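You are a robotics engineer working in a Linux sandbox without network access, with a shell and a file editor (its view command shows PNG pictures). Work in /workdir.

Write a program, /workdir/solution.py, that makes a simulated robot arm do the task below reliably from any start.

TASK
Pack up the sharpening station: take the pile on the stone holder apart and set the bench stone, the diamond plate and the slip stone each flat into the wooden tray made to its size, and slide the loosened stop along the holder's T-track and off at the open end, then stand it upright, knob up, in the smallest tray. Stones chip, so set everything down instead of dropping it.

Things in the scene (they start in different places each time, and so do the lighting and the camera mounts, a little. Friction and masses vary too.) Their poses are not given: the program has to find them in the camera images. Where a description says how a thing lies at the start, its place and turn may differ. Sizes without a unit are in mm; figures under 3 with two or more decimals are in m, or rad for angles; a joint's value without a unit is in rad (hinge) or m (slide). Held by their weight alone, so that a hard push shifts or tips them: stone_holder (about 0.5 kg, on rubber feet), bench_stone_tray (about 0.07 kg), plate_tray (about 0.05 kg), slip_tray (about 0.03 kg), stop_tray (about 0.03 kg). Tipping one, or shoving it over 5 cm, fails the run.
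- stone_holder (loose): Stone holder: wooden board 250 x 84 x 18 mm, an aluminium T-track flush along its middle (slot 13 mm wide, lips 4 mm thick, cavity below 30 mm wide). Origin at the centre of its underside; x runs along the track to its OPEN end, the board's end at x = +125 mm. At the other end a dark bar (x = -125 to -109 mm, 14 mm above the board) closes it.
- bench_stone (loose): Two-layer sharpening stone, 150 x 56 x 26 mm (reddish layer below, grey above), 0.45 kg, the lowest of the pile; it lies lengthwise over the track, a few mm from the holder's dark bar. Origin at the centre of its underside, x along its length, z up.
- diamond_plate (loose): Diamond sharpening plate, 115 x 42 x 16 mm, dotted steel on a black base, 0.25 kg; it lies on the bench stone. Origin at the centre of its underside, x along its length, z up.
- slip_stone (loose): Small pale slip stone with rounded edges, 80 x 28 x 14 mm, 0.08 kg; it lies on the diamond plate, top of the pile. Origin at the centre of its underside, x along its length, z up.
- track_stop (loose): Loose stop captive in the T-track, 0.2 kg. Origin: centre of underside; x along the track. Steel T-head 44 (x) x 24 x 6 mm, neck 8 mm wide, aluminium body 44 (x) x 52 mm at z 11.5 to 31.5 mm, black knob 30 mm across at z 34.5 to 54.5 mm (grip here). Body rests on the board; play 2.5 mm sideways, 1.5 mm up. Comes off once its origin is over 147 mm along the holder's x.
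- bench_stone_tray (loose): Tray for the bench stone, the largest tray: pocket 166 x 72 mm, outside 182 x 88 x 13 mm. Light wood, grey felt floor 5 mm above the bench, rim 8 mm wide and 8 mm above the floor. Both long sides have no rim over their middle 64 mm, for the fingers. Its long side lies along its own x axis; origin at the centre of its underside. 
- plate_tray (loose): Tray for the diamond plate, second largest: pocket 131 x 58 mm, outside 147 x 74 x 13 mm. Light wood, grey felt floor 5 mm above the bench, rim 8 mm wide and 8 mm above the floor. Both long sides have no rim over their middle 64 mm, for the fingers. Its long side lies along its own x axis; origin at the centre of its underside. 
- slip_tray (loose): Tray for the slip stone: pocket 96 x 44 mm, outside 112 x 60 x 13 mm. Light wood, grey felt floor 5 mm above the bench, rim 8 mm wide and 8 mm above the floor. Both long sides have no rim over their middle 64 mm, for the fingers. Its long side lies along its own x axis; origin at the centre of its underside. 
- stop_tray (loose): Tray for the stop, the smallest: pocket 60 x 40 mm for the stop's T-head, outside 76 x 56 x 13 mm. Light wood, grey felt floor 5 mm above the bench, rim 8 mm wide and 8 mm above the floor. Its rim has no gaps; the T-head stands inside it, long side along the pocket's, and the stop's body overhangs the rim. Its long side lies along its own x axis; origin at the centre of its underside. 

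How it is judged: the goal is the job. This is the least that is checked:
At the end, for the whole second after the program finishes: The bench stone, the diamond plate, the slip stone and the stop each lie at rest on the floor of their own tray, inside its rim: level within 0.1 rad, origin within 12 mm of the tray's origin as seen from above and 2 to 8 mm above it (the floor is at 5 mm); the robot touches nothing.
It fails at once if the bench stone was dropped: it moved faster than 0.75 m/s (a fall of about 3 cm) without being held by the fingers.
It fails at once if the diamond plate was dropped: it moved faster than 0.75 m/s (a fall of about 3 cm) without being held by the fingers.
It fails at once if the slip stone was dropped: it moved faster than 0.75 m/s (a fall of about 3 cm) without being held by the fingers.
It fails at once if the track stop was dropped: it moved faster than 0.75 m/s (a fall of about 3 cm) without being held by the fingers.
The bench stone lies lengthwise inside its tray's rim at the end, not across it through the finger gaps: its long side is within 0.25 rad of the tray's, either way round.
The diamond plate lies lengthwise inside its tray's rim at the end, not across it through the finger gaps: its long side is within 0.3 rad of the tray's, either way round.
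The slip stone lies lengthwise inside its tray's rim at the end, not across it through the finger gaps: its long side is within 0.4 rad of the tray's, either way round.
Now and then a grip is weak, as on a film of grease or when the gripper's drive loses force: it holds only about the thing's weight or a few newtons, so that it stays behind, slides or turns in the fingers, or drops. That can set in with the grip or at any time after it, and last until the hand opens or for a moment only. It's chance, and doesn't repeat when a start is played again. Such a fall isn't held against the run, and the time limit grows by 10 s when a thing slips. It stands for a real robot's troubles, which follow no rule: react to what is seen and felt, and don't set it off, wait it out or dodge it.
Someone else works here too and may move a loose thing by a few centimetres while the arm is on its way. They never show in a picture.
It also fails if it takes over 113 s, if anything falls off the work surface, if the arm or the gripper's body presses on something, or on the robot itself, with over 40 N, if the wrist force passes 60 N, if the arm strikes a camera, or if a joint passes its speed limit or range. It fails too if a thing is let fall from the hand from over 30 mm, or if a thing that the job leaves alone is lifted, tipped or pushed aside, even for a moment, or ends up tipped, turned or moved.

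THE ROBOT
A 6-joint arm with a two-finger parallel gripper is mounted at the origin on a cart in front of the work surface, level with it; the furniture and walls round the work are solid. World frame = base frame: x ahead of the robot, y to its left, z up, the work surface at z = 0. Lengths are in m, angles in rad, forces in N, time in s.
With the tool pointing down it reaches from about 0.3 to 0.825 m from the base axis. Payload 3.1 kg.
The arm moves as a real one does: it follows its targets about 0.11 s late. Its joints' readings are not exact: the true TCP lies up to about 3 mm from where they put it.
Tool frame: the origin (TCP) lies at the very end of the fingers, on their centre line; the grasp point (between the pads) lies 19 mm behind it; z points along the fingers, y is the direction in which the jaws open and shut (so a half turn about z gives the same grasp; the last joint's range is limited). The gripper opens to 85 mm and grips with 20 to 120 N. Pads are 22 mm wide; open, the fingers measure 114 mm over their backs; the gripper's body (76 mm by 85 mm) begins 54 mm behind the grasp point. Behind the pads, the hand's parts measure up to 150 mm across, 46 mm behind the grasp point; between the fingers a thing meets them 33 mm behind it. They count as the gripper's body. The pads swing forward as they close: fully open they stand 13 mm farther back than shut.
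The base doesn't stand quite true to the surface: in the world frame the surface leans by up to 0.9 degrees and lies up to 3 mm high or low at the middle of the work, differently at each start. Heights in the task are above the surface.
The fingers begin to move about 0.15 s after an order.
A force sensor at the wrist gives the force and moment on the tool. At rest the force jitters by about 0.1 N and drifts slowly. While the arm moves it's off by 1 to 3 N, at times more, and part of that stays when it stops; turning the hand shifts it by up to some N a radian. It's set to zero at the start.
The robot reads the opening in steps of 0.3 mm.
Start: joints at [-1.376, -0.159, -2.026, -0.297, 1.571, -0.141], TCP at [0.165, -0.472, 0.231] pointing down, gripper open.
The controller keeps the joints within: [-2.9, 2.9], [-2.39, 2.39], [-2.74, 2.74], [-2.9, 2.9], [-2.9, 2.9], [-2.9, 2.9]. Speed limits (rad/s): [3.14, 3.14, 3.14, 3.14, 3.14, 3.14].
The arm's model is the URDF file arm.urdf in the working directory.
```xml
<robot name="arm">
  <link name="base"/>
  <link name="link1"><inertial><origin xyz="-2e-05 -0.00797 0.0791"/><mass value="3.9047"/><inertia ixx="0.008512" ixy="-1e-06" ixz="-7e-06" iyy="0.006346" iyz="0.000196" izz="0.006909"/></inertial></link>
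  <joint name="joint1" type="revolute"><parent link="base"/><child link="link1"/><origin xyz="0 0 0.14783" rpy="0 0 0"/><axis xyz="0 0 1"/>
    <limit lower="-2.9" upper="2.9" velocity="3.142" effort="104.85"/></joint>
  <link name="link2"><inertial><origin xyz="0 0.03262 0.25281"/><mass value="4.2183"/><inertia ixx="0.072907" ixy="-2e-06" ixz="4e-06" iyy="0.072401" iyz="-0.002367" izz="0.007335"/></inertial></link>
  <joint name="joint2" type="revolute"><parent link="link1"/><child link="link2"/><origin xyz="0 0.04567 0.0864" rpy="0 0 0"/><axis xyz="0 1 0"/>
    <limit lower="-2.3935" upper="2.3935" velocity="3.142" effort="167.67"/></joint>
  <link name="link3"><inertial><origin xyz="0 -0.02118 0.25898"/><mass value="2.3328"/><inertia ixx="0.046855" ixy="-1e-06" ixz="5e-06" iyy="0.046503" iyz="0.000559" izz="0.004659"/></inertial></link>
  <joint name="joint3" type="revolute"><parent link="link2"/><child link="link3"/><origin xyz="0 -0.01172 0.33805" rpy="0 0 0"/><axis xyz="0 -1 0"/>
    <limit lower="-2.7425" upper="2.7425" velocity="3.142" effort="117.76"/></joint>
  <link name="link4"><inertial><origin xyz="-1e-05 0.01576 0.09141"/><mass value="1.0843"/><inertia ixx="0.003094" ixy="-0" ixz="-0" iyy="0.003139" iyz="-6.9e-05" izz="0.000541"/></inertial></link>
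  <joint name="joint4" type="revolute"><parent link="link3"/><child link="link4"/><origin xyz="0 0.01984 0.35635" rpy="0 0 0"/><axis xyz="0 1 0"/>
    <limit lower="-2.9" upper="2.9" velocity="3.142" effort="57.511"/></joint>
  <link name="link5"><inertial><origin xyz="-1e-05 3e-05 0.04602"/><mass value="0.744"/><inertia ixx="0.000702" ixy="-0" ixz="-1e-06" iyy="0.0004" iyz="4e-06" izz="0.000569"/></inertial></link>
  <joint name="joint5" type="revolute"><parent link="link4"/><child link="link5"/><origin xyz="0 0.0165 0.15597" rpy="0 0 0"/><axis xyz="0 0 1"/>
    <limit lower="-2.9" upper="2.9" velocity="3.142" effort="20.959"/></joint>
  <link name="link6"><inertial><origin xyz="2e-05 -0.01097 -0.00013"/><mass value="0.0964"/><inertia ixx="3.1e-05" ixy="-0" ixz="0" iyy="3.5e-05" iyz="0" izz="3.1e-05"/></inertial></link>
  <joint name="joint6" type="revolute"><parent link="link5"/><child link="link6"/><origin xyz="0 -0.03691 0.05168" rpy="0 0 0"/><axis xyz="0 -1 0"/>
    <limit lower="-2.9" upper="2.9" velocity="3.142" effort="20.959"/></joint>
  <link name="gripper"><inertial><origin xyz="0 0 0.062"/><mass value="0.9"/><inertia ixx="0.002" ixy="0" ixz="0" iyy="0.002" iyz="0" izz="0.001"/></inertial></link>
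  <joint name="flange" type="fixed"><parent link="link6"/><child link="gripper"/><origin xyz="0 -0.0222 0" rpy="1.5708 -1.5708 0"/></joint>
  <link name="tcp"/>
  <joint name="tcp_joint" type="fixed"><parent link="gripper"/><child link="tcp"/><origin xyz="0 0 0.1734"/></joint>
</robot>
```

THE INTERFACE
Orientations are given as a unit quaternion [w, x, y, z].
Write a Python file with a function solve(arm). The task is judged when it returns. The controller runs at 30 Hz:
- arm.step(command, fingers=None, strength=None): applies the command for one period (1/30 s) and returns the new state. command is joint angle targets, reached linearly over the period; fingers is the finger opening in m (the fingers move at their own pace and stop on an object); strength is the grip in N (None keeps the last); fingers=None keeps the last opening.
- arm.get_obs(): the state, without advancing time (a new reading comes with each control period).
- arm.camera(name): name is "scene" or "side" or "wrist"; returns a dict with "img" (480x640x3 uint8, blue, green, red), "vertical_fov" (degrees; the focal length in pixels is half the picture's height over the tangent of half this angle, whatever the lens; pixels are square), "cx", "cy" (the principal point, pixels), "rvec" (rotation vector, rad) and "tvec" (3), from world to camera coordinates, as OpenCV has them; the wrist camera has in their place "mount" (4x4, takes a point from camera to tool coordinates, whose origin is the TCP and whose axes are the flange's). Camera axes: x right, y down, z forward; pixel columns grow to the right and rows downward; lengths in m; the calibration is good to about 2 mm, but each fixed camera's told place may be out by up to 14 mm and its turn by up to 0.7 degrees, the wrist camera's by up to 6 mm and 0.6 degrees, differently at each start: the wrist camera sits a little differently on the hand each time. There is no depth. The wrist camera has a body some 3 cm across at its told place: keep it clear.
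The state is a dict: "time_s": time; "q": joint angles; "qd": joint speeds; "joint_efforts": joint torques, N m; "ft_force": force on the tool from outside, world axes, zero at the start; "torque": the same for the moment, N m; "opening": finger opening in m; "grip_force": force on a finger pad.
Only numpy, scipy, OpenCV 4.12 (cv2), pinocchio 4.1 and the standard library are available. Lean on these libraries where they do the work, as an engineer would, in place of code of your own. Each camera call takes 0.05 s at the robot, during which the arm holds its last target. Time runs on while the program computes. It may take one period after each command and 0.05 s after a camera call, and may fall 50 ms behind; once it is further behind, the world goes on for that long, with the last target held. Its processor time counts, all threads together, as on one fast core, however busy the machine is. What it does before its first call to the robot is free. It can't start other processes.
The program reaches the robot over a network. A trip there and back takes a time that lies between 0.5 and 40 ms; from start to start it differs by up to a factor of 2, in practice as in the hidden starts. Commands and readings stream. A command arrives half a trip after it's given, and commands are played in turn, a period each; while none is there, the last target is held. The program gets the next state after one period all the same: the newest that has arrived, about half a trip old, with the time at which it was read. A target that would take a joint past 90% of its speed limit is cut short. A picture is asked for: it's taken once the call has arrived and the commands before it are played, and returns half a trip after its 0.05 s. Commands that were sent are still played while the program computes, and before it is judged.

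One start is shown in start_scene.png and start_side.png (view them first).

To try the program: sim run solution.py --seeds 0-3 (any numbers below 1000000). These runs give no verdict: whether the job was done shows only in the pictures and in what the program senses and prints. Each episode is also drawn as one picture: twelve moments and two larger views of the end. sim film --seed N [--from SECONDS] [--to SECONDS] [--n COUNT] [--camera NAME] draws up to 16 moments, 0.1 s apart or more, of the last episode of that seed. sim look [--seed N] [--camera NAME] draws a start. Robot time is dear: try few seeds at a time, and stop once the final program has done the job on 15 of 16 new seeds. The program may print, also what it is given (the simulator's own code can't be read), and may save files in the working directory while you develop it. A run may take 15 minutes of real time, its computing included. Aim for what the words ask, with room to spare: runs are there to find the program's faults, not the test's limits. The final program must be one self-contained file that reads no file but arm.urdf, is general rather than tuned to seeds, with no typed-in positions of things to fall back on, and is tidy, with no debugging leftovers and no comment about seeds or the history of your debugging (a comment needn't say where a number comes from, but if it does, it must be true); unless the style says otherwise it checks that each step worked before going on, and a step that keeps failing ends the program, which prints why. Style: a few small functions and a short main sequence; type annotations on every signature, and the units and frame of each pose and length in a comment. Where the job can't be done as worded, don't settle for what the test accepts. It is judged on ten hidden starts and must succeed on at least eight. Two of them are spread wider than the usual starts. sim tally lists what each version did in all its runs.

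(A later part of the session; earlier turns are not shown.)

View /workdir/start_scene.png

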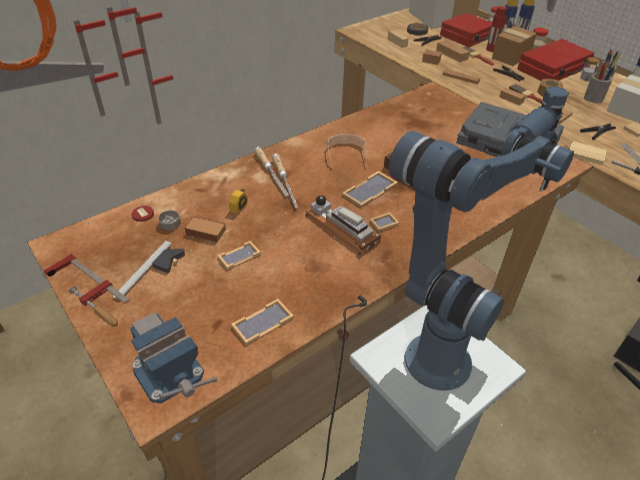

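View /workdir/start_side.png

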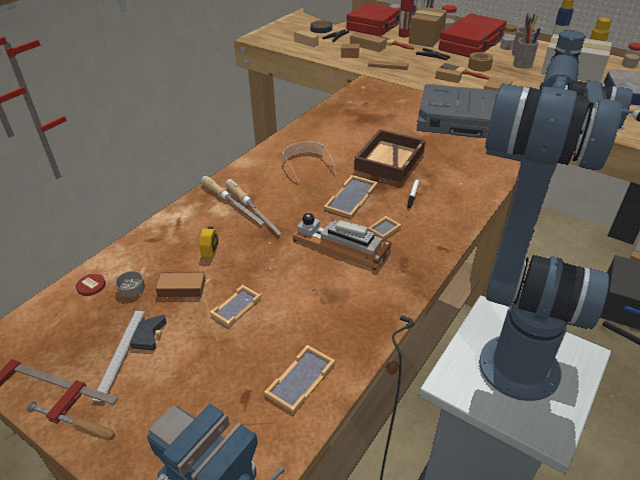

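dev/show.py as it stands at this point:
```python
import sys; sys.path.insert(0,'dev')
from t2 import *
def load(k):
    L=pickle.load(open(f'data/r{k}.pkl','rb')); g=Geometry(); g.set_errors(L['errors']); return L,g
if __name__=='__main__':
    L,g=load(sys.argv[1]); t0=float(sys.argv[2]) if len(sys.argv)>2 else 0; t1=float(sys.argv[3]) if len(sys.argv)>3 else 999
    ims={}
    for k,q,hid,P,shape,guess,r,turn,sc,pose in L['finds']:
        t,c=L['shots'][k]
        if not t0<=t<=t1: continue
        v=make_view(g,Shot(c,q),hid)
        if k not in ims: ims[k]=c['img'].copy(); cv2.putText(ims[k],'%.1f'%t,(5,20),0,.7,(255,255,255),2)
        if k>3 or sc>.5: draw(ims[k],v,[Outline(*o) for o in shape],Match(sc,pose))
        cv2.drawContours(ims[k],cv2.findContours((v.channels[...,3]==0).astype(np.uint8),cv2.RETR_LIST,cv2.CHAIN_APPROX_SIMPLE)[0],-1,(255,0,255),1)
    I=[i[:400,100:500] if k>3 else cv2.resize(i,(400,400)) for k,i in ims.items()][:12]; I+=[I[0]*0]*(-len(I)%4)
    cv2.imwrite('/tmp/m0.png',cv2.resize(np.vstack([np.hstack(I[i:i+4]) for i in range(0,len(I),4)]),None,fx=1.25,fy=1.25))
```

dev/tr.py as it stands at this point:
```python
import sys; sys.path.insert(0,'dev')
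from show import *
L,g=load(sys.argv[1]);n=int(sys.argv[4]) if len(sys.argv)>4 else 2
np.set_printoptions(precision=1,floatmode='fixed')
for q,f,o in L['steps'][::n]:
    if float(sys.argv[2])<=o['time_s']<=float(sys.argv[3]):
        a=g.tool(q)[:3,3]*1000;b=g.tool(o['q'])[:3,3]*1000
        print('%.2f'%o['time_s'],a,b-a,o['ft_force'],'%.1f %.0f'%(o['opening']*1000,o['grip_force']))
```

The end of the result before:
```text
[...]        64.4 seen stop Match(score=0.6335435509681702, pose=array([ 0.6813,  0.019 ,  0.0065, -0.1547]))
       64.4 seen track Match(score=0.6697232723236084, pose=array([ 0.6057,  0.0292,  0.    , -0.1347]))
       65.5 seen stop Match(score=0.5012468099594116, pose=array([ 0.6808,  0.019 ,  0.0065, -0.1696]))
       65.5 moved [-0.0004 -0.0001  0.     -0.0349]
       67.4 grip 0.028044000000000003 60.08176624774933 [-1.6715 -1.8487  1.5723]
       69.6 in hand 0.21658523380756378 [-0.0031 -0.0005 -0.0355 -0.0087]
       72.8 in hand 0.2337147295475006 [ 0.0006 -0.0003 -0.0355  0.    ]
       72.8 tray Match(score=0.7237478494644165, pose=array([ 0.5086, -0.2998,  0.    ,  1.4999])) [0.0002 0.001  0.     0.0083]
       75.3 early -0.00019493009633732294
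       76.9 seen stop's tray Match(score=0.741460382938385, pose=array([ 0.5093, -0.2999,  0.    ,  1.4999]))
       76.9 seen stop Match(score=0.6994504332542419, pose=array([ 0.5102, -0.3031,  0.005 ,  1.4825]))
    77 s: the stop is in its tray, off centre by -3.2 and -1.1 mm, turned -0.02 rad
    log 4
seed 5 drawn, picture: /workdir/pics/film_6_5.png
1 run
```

```bash
cd /workdir; python3 dev/show.py 4 56 80; python3 dev/tr.py 4 24.4 26 1;python3 dev/tr.py 4 66.8 71 2
```

View /tmp/m0.png

View /workdir/pics/film_6_5.png

```text
24.43 [558.8  40.6  63.5] [0.2 0.2 0.2] [-1.4 -1.9  0.2] 56.1 0
24.46 [558.8  40.6  63.5] [0.2 0.2 0.2] [-1.4 -2.0  0.2] 55.4 0
24.49 [558.8  40.6  63.5] [0.2 0.2 0.2] [-1.6 -2.1  0.1] 51.3 0
24.52 [558.8  40.6  63.5] [0.1 0.2 0.2] [-1.5 -2.0  0.1] 46.5 0
24.56 [558.8  40.6  63.5] [0.1 0.2 0.1] [-1.4 -2.1 -0.1] 41.4 0
24.59 [558.8  40.6  63.5] [0.1 0.2 0.1] [-1.5 -2.1 -0.1] 36.6 0
24.62 [558.8  40.6  63.5] [0.1 0.2 0.1] [-1.4 -2.1 -0.1] 31.5 0
24.66 [558.8  40.6  63.5] [0.2 0.2 0.3] [-3.9 -1.1  8.1] 26.7 38
24.69 [558.8  40.6  63.5] [0.5 0.2 0.7] [-0.6 -1.6  0.8] 26.0 62
24.73 [558.8  40.6  63.5] [0.4 0.1 0.5] [-1.3 -1.5 -0.4] 26.0 62
24.76 [558.8  40.6  63.5] [0.4 0.1 0.4] [-2.0 -2.2  3.6] 26.0 63
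24.79 [558.8  40.6  63.5] [0.4 0.1 0.5] [-1.6 -2.1  2.4] 26.0 63
24.82 [558.8  40.6  63.6] [0.4 0.1 0.3] [-1.3 -2.2  1.9] 26.0 63
24.86 [558.7  40.6  64.4] [ 0.4  0.1 -0.4] [-1.7 -2.1  2.1] 26.0 63
24.89 [558.7  40.6  66.1] [ 0.4  0.1 -2.1] [-1.6 -2.0  2.4] 26.0 63
24.93 [558.8  40.6  68.6] [ 0.2  0.1 -4.9] [-1.3 -1.8  0.6] 27.4 20
24.96 [558.8  40.6  71.8] [ 0.2  0.1 -8.1] [-1.3 -1.9 -0.6] 27.7 8
24.99 [558.8  40.6  75.2] [  0.1   0.1 -11.5] [-0.4 -1.9  0.5] 27.7 6
25.02 [558.8  40.6  78.4] [ -1.0   0.1 -14.8] [-1.0 -2.2 -0.3] 27.7 6
25.06 [558.8  40.6  80.9] [ -2.2   0.2 -16.8] [-1.1 -1.4 -2.0] 27.7 6
25.09 [558.7  40.6  82.6] [ -3.1   0.4 -16.8] [-0.7 -1.8 -1.2] 27.7 5
25.12 [558.7  40.6  83.4] [ -3.7   0.4 -15.1] [-1.3 -2.2  0.0] 27.7 5
25.16 [558.7  40.6  83.5] [ -3.7   0.5 -12.3] [-1.2 -2.8 -0.8] 27.7 4
25.19 [558.7  40.6  83.5] [-3.1  0.4 -9.2] [-0.8 -2.7 -0.1] 27.7 1
25.23 [558.7  40.7  83.5] [-2.2  0.3 -6.4] [-1.1 -2.3  0.6] 23.3 0
25.26 [558.5  41.0  83.5] [-1.4  0.1 -4.3] [-1.0 -1.8  0.7] 18.1 0
25.29 [558.5  41.0  83.5] [-1.1  0.1 -3.1] [-1.5 -1.8  0.2] 12.7 0
25.32 [558.5  41.0  83.6] [-1.1  0.1 -2.6] [-1.4 -1.8  0.1] 7.2 0
25.36 [558.5  41.0  84.3] [-1.1  0.1 -2.9] [-1.3 -1.5 -0.0] 2.1 0
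25.39 [558.5  41.0  85.7] [-1.1  0.1 -4.1] [-1.7 -1.6 -0.1] 0.3 0
25.43 [558.5  41.0  88.1] [-1.1  0.1 -6.2] [-1.4 -1.7 -0.4] 0.0 0
25.46 [558.5  41.0  91.2] [-1.2  0.1 -8.9] [-1.3 -1.6 -0.5] 0.7 0
25.49 [558.5  41.0  94.8] [ -1.2   0.1 -11.7] [-1.2 -1.8 -0.5] 4.8 0
25.52 [558.5  41.0  98.7] [ -1.3   0.1 -14.1] [-1.4 -1.8 -1.1] 9.6 0
25.56 [558.5  41.0 102.3] [ -1.2   0.2 -15.5] [-1.1 -1.5 -0.7] 14.7 0
25.59 [558.5  41.0 105.4] [ -1.0   0.2 -15.7] [-1.7 -1.7 -0.9] 19.5 0
25.62 [558.5  41.0 107.8] [ -0.7   0.2 -14.5] [-1.5 -2.0 -0.0] 24.6 0
25.66 [558.5  41.0 109.2] [ -0.3   0.2 -12.1] [-0.2 -1.6 -0.0] 29.4 0
25.69 [558.5  41.0 109.9] [ 0.1  0.3 -9.0] [-0.7 -1.3  0.4] 34.5 0
25.73 [558.5  41.0 110.0] [ 0.4  0.3 -5.8] [-0.8 -1.3  0.8] 39.7 0
25.76 [558.5  41.0 110.0] [ 0.6  0.3 -3.2] [-1.5 -2.0  1.1] 44.5 0
25.79 [558.4  41.0 110.3] [ 0.7  0.4 -1.7] [-1.3 -2.3  0.8] 49.6 0
25.82 [558.3  41.0 111.1] [ 0.7  0.3 -1.4] [-1.4 -2.1  0.6] 54.4 0
25.86 [558.1  41.0 112.4] [ 0.7  0.3 -2.4] [-1.2 -1.9  0.5] 59.2 0
25.89 [557.8  41.1 114.5] [ 0.6  0.3 -4.4] [-1.5 -1.8 -0.2] 64.0 0
25.93 [557.4  41.1 117.3] [ 0.6  0.3 -7.1] [-1.4 -1.6 -0.4] 68.7 0
25.96 [556.9  41.2 121.0] [  0.8   0.2 -10.3] [-1.2 -2.1 -0.7] 73.5 0
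25.99 [556.3  41.3 125.5] [  1.0   0.2 -13.6] [-1.2 -2.0 -0.8] 78.0 0
66.81 [681.3  19.0  42.0] [0.1 0.1 0.6] [-1.5 -2.0 -0.2] 58.1 0
66.88 [681.3  19.0  42.0] [0.1 0.1 0.3] [-1.4 -1.6 -0.2] 58.1 0
66.94 [681.3  19.0  42.0] [0.1 0.1 0.3] [-1.4 -1.7 -0.2] 58.1 0
67.01 [681.3  19.0  42.0] [0.1 0.1 0.2] [-1.4 -1.5 -0.1] 58.1 0
67.08 [681.3  19.0  42.0] [0.1 0.1 0.2] [-1.3 -1.7 -0.3] 53.4 0
67.14 [681.3  19.0  42.0] [0.1 0.1 0.1] [-1.5 -1.7 -0.3] 43.4 0
67.21 [681.3  19.0  42.0] [0.1 0.1 0.1] [-1.6 -1.6 -0.2] 33.5 0
67.28 [681.3  19.0  42.0] [0.4 0.1 0.6] [-0.6 -1.8 -0.3] 28.0 60
67.34 [681.3  19.0  42.0] [0.3 0.0 0.4] [-2.2 -1.8  2.6] 28.0 60
67.41 [681.3  19.0  42.0] [0.3 0.0 0.4] [-1.5 -2.0  1.4] 28.0 60
67.47 [681.3  19.0  42.1] [0.3 0.0 0.3] [-1.6 -2.0  1.7] 28.0 60
67.54 [681.2  19.0  42.4] [0.3 0.1 0.0] [-1.3 -2.0  1.7] 28.0 60
67.61 [681.2  18.9  42.6] [ 0.3  0.1 -0.2] [-1.5 -1.8  1.7] 28.0 60
67.67 [681.2  18.9  42.7] [ 0.3  0.1 -0.3] [-1.6 -1.9  1.8] 28.0 60
67.74 [681.3  18.9  42.7] [ 0.3  0.1 -0.3] [-1.4 -1.9  1.7] 28.0 60
67.81 [681.5  18.9  42.7] [ 0.1  0.1 -0.3] [-1.6 -2.0  1.8] 28.0 60
67.88 [682.0  18.8  42.7] [-0.5  0.2 -0.3] [-1.6 -1.9  1.6] 28.0 60
67.94 [683.0  18.7  42.7] [-1.4  0.3 -0.3] [-1.5 -1.9  1.8] 28.0 60
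68.01 [684.5  18.5  42.7] [-2.9  0.5 -0.3] [-0.9 -2.1  2.9] 28.0 60
68.08 [686.5  18.2  42.7] [-4.6  0.8 -0.3] [-3.5 -1.9  7.0] 28.0 61
68.14 [689.0  17.9  42.7] [-5.9  1.1 -0.3] [-3.2 -1.9  6.6] 28.0 60
68.21 [692.1  17.5  42.7] [-7.2  1.3 -0.5] [-3.3 -2.2  6.5] 28.0 61
68.28 [695.7  17.0  42.7] [-9.1  1.6 -1.6] [-2.6 -2.0  1.6] 29.4 16
68.34 [699.7  16.4  42.7] [-10.7   2.0  -2.7] [-2.2 -1.9  0.6] 29.4 15
68.41 [704.1  15.8  42.7] [-11.3   2.3  -2.7] [-1.7 -1.5 -0.8] 29.4 14
68.47 [708.8  15.2  42.7] [-11.6   2.5  -2.3] [-1.5 -2.0 -1.4] 29.4 14
68.54 [713.8  14.5  42.7] [-11.6   2.9  -1.7] [-2.0 -1.1 -1.4] 29.4 14
68.61 [718.8  13.8  42.7] [-11.5   3.1  -1.2] [-2.2 -1.7 -1.5] 29.4 14
68.67 [723.8  13.2  42.7] [-11.4   3.0  -0.9] [-1.4 -1.5 -1.1] 29.4 14
68.74 [728.7  12.5  42.7] [-11.3   2.7  -0.9] [-1.7 -1.4 -0.5] 29.4 14
68.81 [733.4  11.9  42.7] [-10.7   2.7  -0.4] [-0.8 -1.4 -1.0] 28.0 59
68.88 [737.8  11.3  42.7] [-10.4   2.6  -0.6] [-1.1 -2.4 -0.9] 28.0 59
68.94 [741.8  10.7  42.7] [-9.8  2.5 -0.6] [-1.0 -1.8 -0.8] 28.0 60
69.01 [745.4  10.2  42.7] [-8.9  2.3 -0.7] [-1.2 -1.8 -0.8] 28.0 60
69.08 [748.5   9.8  42.7] [-7.9  2.0 -0.7] [-2.1 -1.6 -1.1] 28.0 60
69.14 [751.1   9.5  42.7] [-6.8  1.5 -0.7] [-1.5 -1.9 -1.6] 28.0 60
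69.21 [753.1   9.2  42.7] [-5.8  1.1 -0.9] [-1.7 -1.8 -2.6] 28.0 59
69.28 [754.5   9.0  42.7] [-4.7  0.8 -1.0] [-1.5 -1.8 -2.8] 28.0 59
69.34 [755.5   8.9  42.7] [-3.4  0.5 -0.7] [-1.1 -2.4 -2.1] 28.0 59
69.41 [756.0   8.8  42.7] [-2.2  0.3 -0.4] [-1.7 -2.4 -2.4] 28.0 59
69.47 [756.2   8.8  42.7] [-1.3  0.1 -0.3] [-1.2 -2.1 -2.5] 28.0 59
69.54 [756.3   8.8  42.7] [-0.6  0.0 -0.2] [-1.4 -1.9 -2.4] 28.0 59
69.70 [756.3   8.8  42.8] [-0.1 -0.1 -0.2] [-1.4 -2.0 -2.4] 28.0 59
69.77 [756.3   8.8  44.2] [-0.1  0.1 -1.5] [-1.4 -1.9 -2.4] 28.0 59
69.83 [756.3   8.8  48.6] [-0.1  0.1 -6.0] [-1.2 -2.1 -2.5] 28.0 59
69.90 [756.3   8.8  56.4] [ -0.7   0.1 -14.1] [-1.0 -2.4 -2.0] 28.0 59
69.97 [756.3   8.8  67.0] [ -2.3   0.2 -25.0] [-1.5 -2.2 -4.3] 28.0 59
70.03 [756.3   8.8  79.1] [ -3.1   0.4 -31.8] [-1.2 -1.6 -4.4] 28.0 59
70.10 [756.3   8.8  91.2] [ -1.8   0.5 -31.6] [-1.6 -2.4 -2.7] 28.0 59
70.17 [756.3   8.8 101.8] [ -0.4   0.3 -28.1] [-1.4 -2.0 -0.4] 28.0 59
70.23 [756.3   8.8 109.6] [  0.1   0.0 -23.3] [-1.1 -1.2 -0.5] 28.0 59
70.30 [756.3   8.8 114.0] [  0.3  -0.0 -16.9] [-0.8 -2.0 -0.4] 28.0 59
70.37 [756.3   8.8 115.4] [ 0.5 -0.0 -9.7] [-1.2 -1.0 -1.3] 28.0 59
70.43 [756.3   8.8 115.5] [ 0.5 -0.0 -4.2] [-1.4 -1.8 -1.1] 28.0 59
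70.50 [756.0   8.4 115.5] [ 0.5  0.3 -1.9] [-1.3 -1.9 -1.6] 28.0 59
70.57 [755.2   7.3 115.5] [ 0.9  1.5 -1.7] [-1.5 -1.9 -2.3] 28.0 59
70.63 [753.4   4.8 115.5] [ 2.6  3.6 -1.1] [-1.4 -2.0 -2.4] 28.0 59
70.70 [750.4   0.8 115.5] [5.9 6.5 1.0] [-1.0 -1.9 -2.6] 28.0 59
70.77 [746.2  -5.0 115.5] [ 8.7 10.0  2.7] [-1.1 -1.3 -2.0] 28.0 59
70.83 [740.5 -12.8 115.5] [11.0 14.0  1.8] [-2.0 -1.0 -2.9] 28.0 59
70.90 [733.4 -22.5 115.5] [13.8 18.3  1.3] [-1.0 -1.7 -2.2] 28.0 59
70.97 [724.8 -34.2 115.5] [17.1 22.6  1.6] [-1.1 -1.2 -1.7] 28.0 59
```

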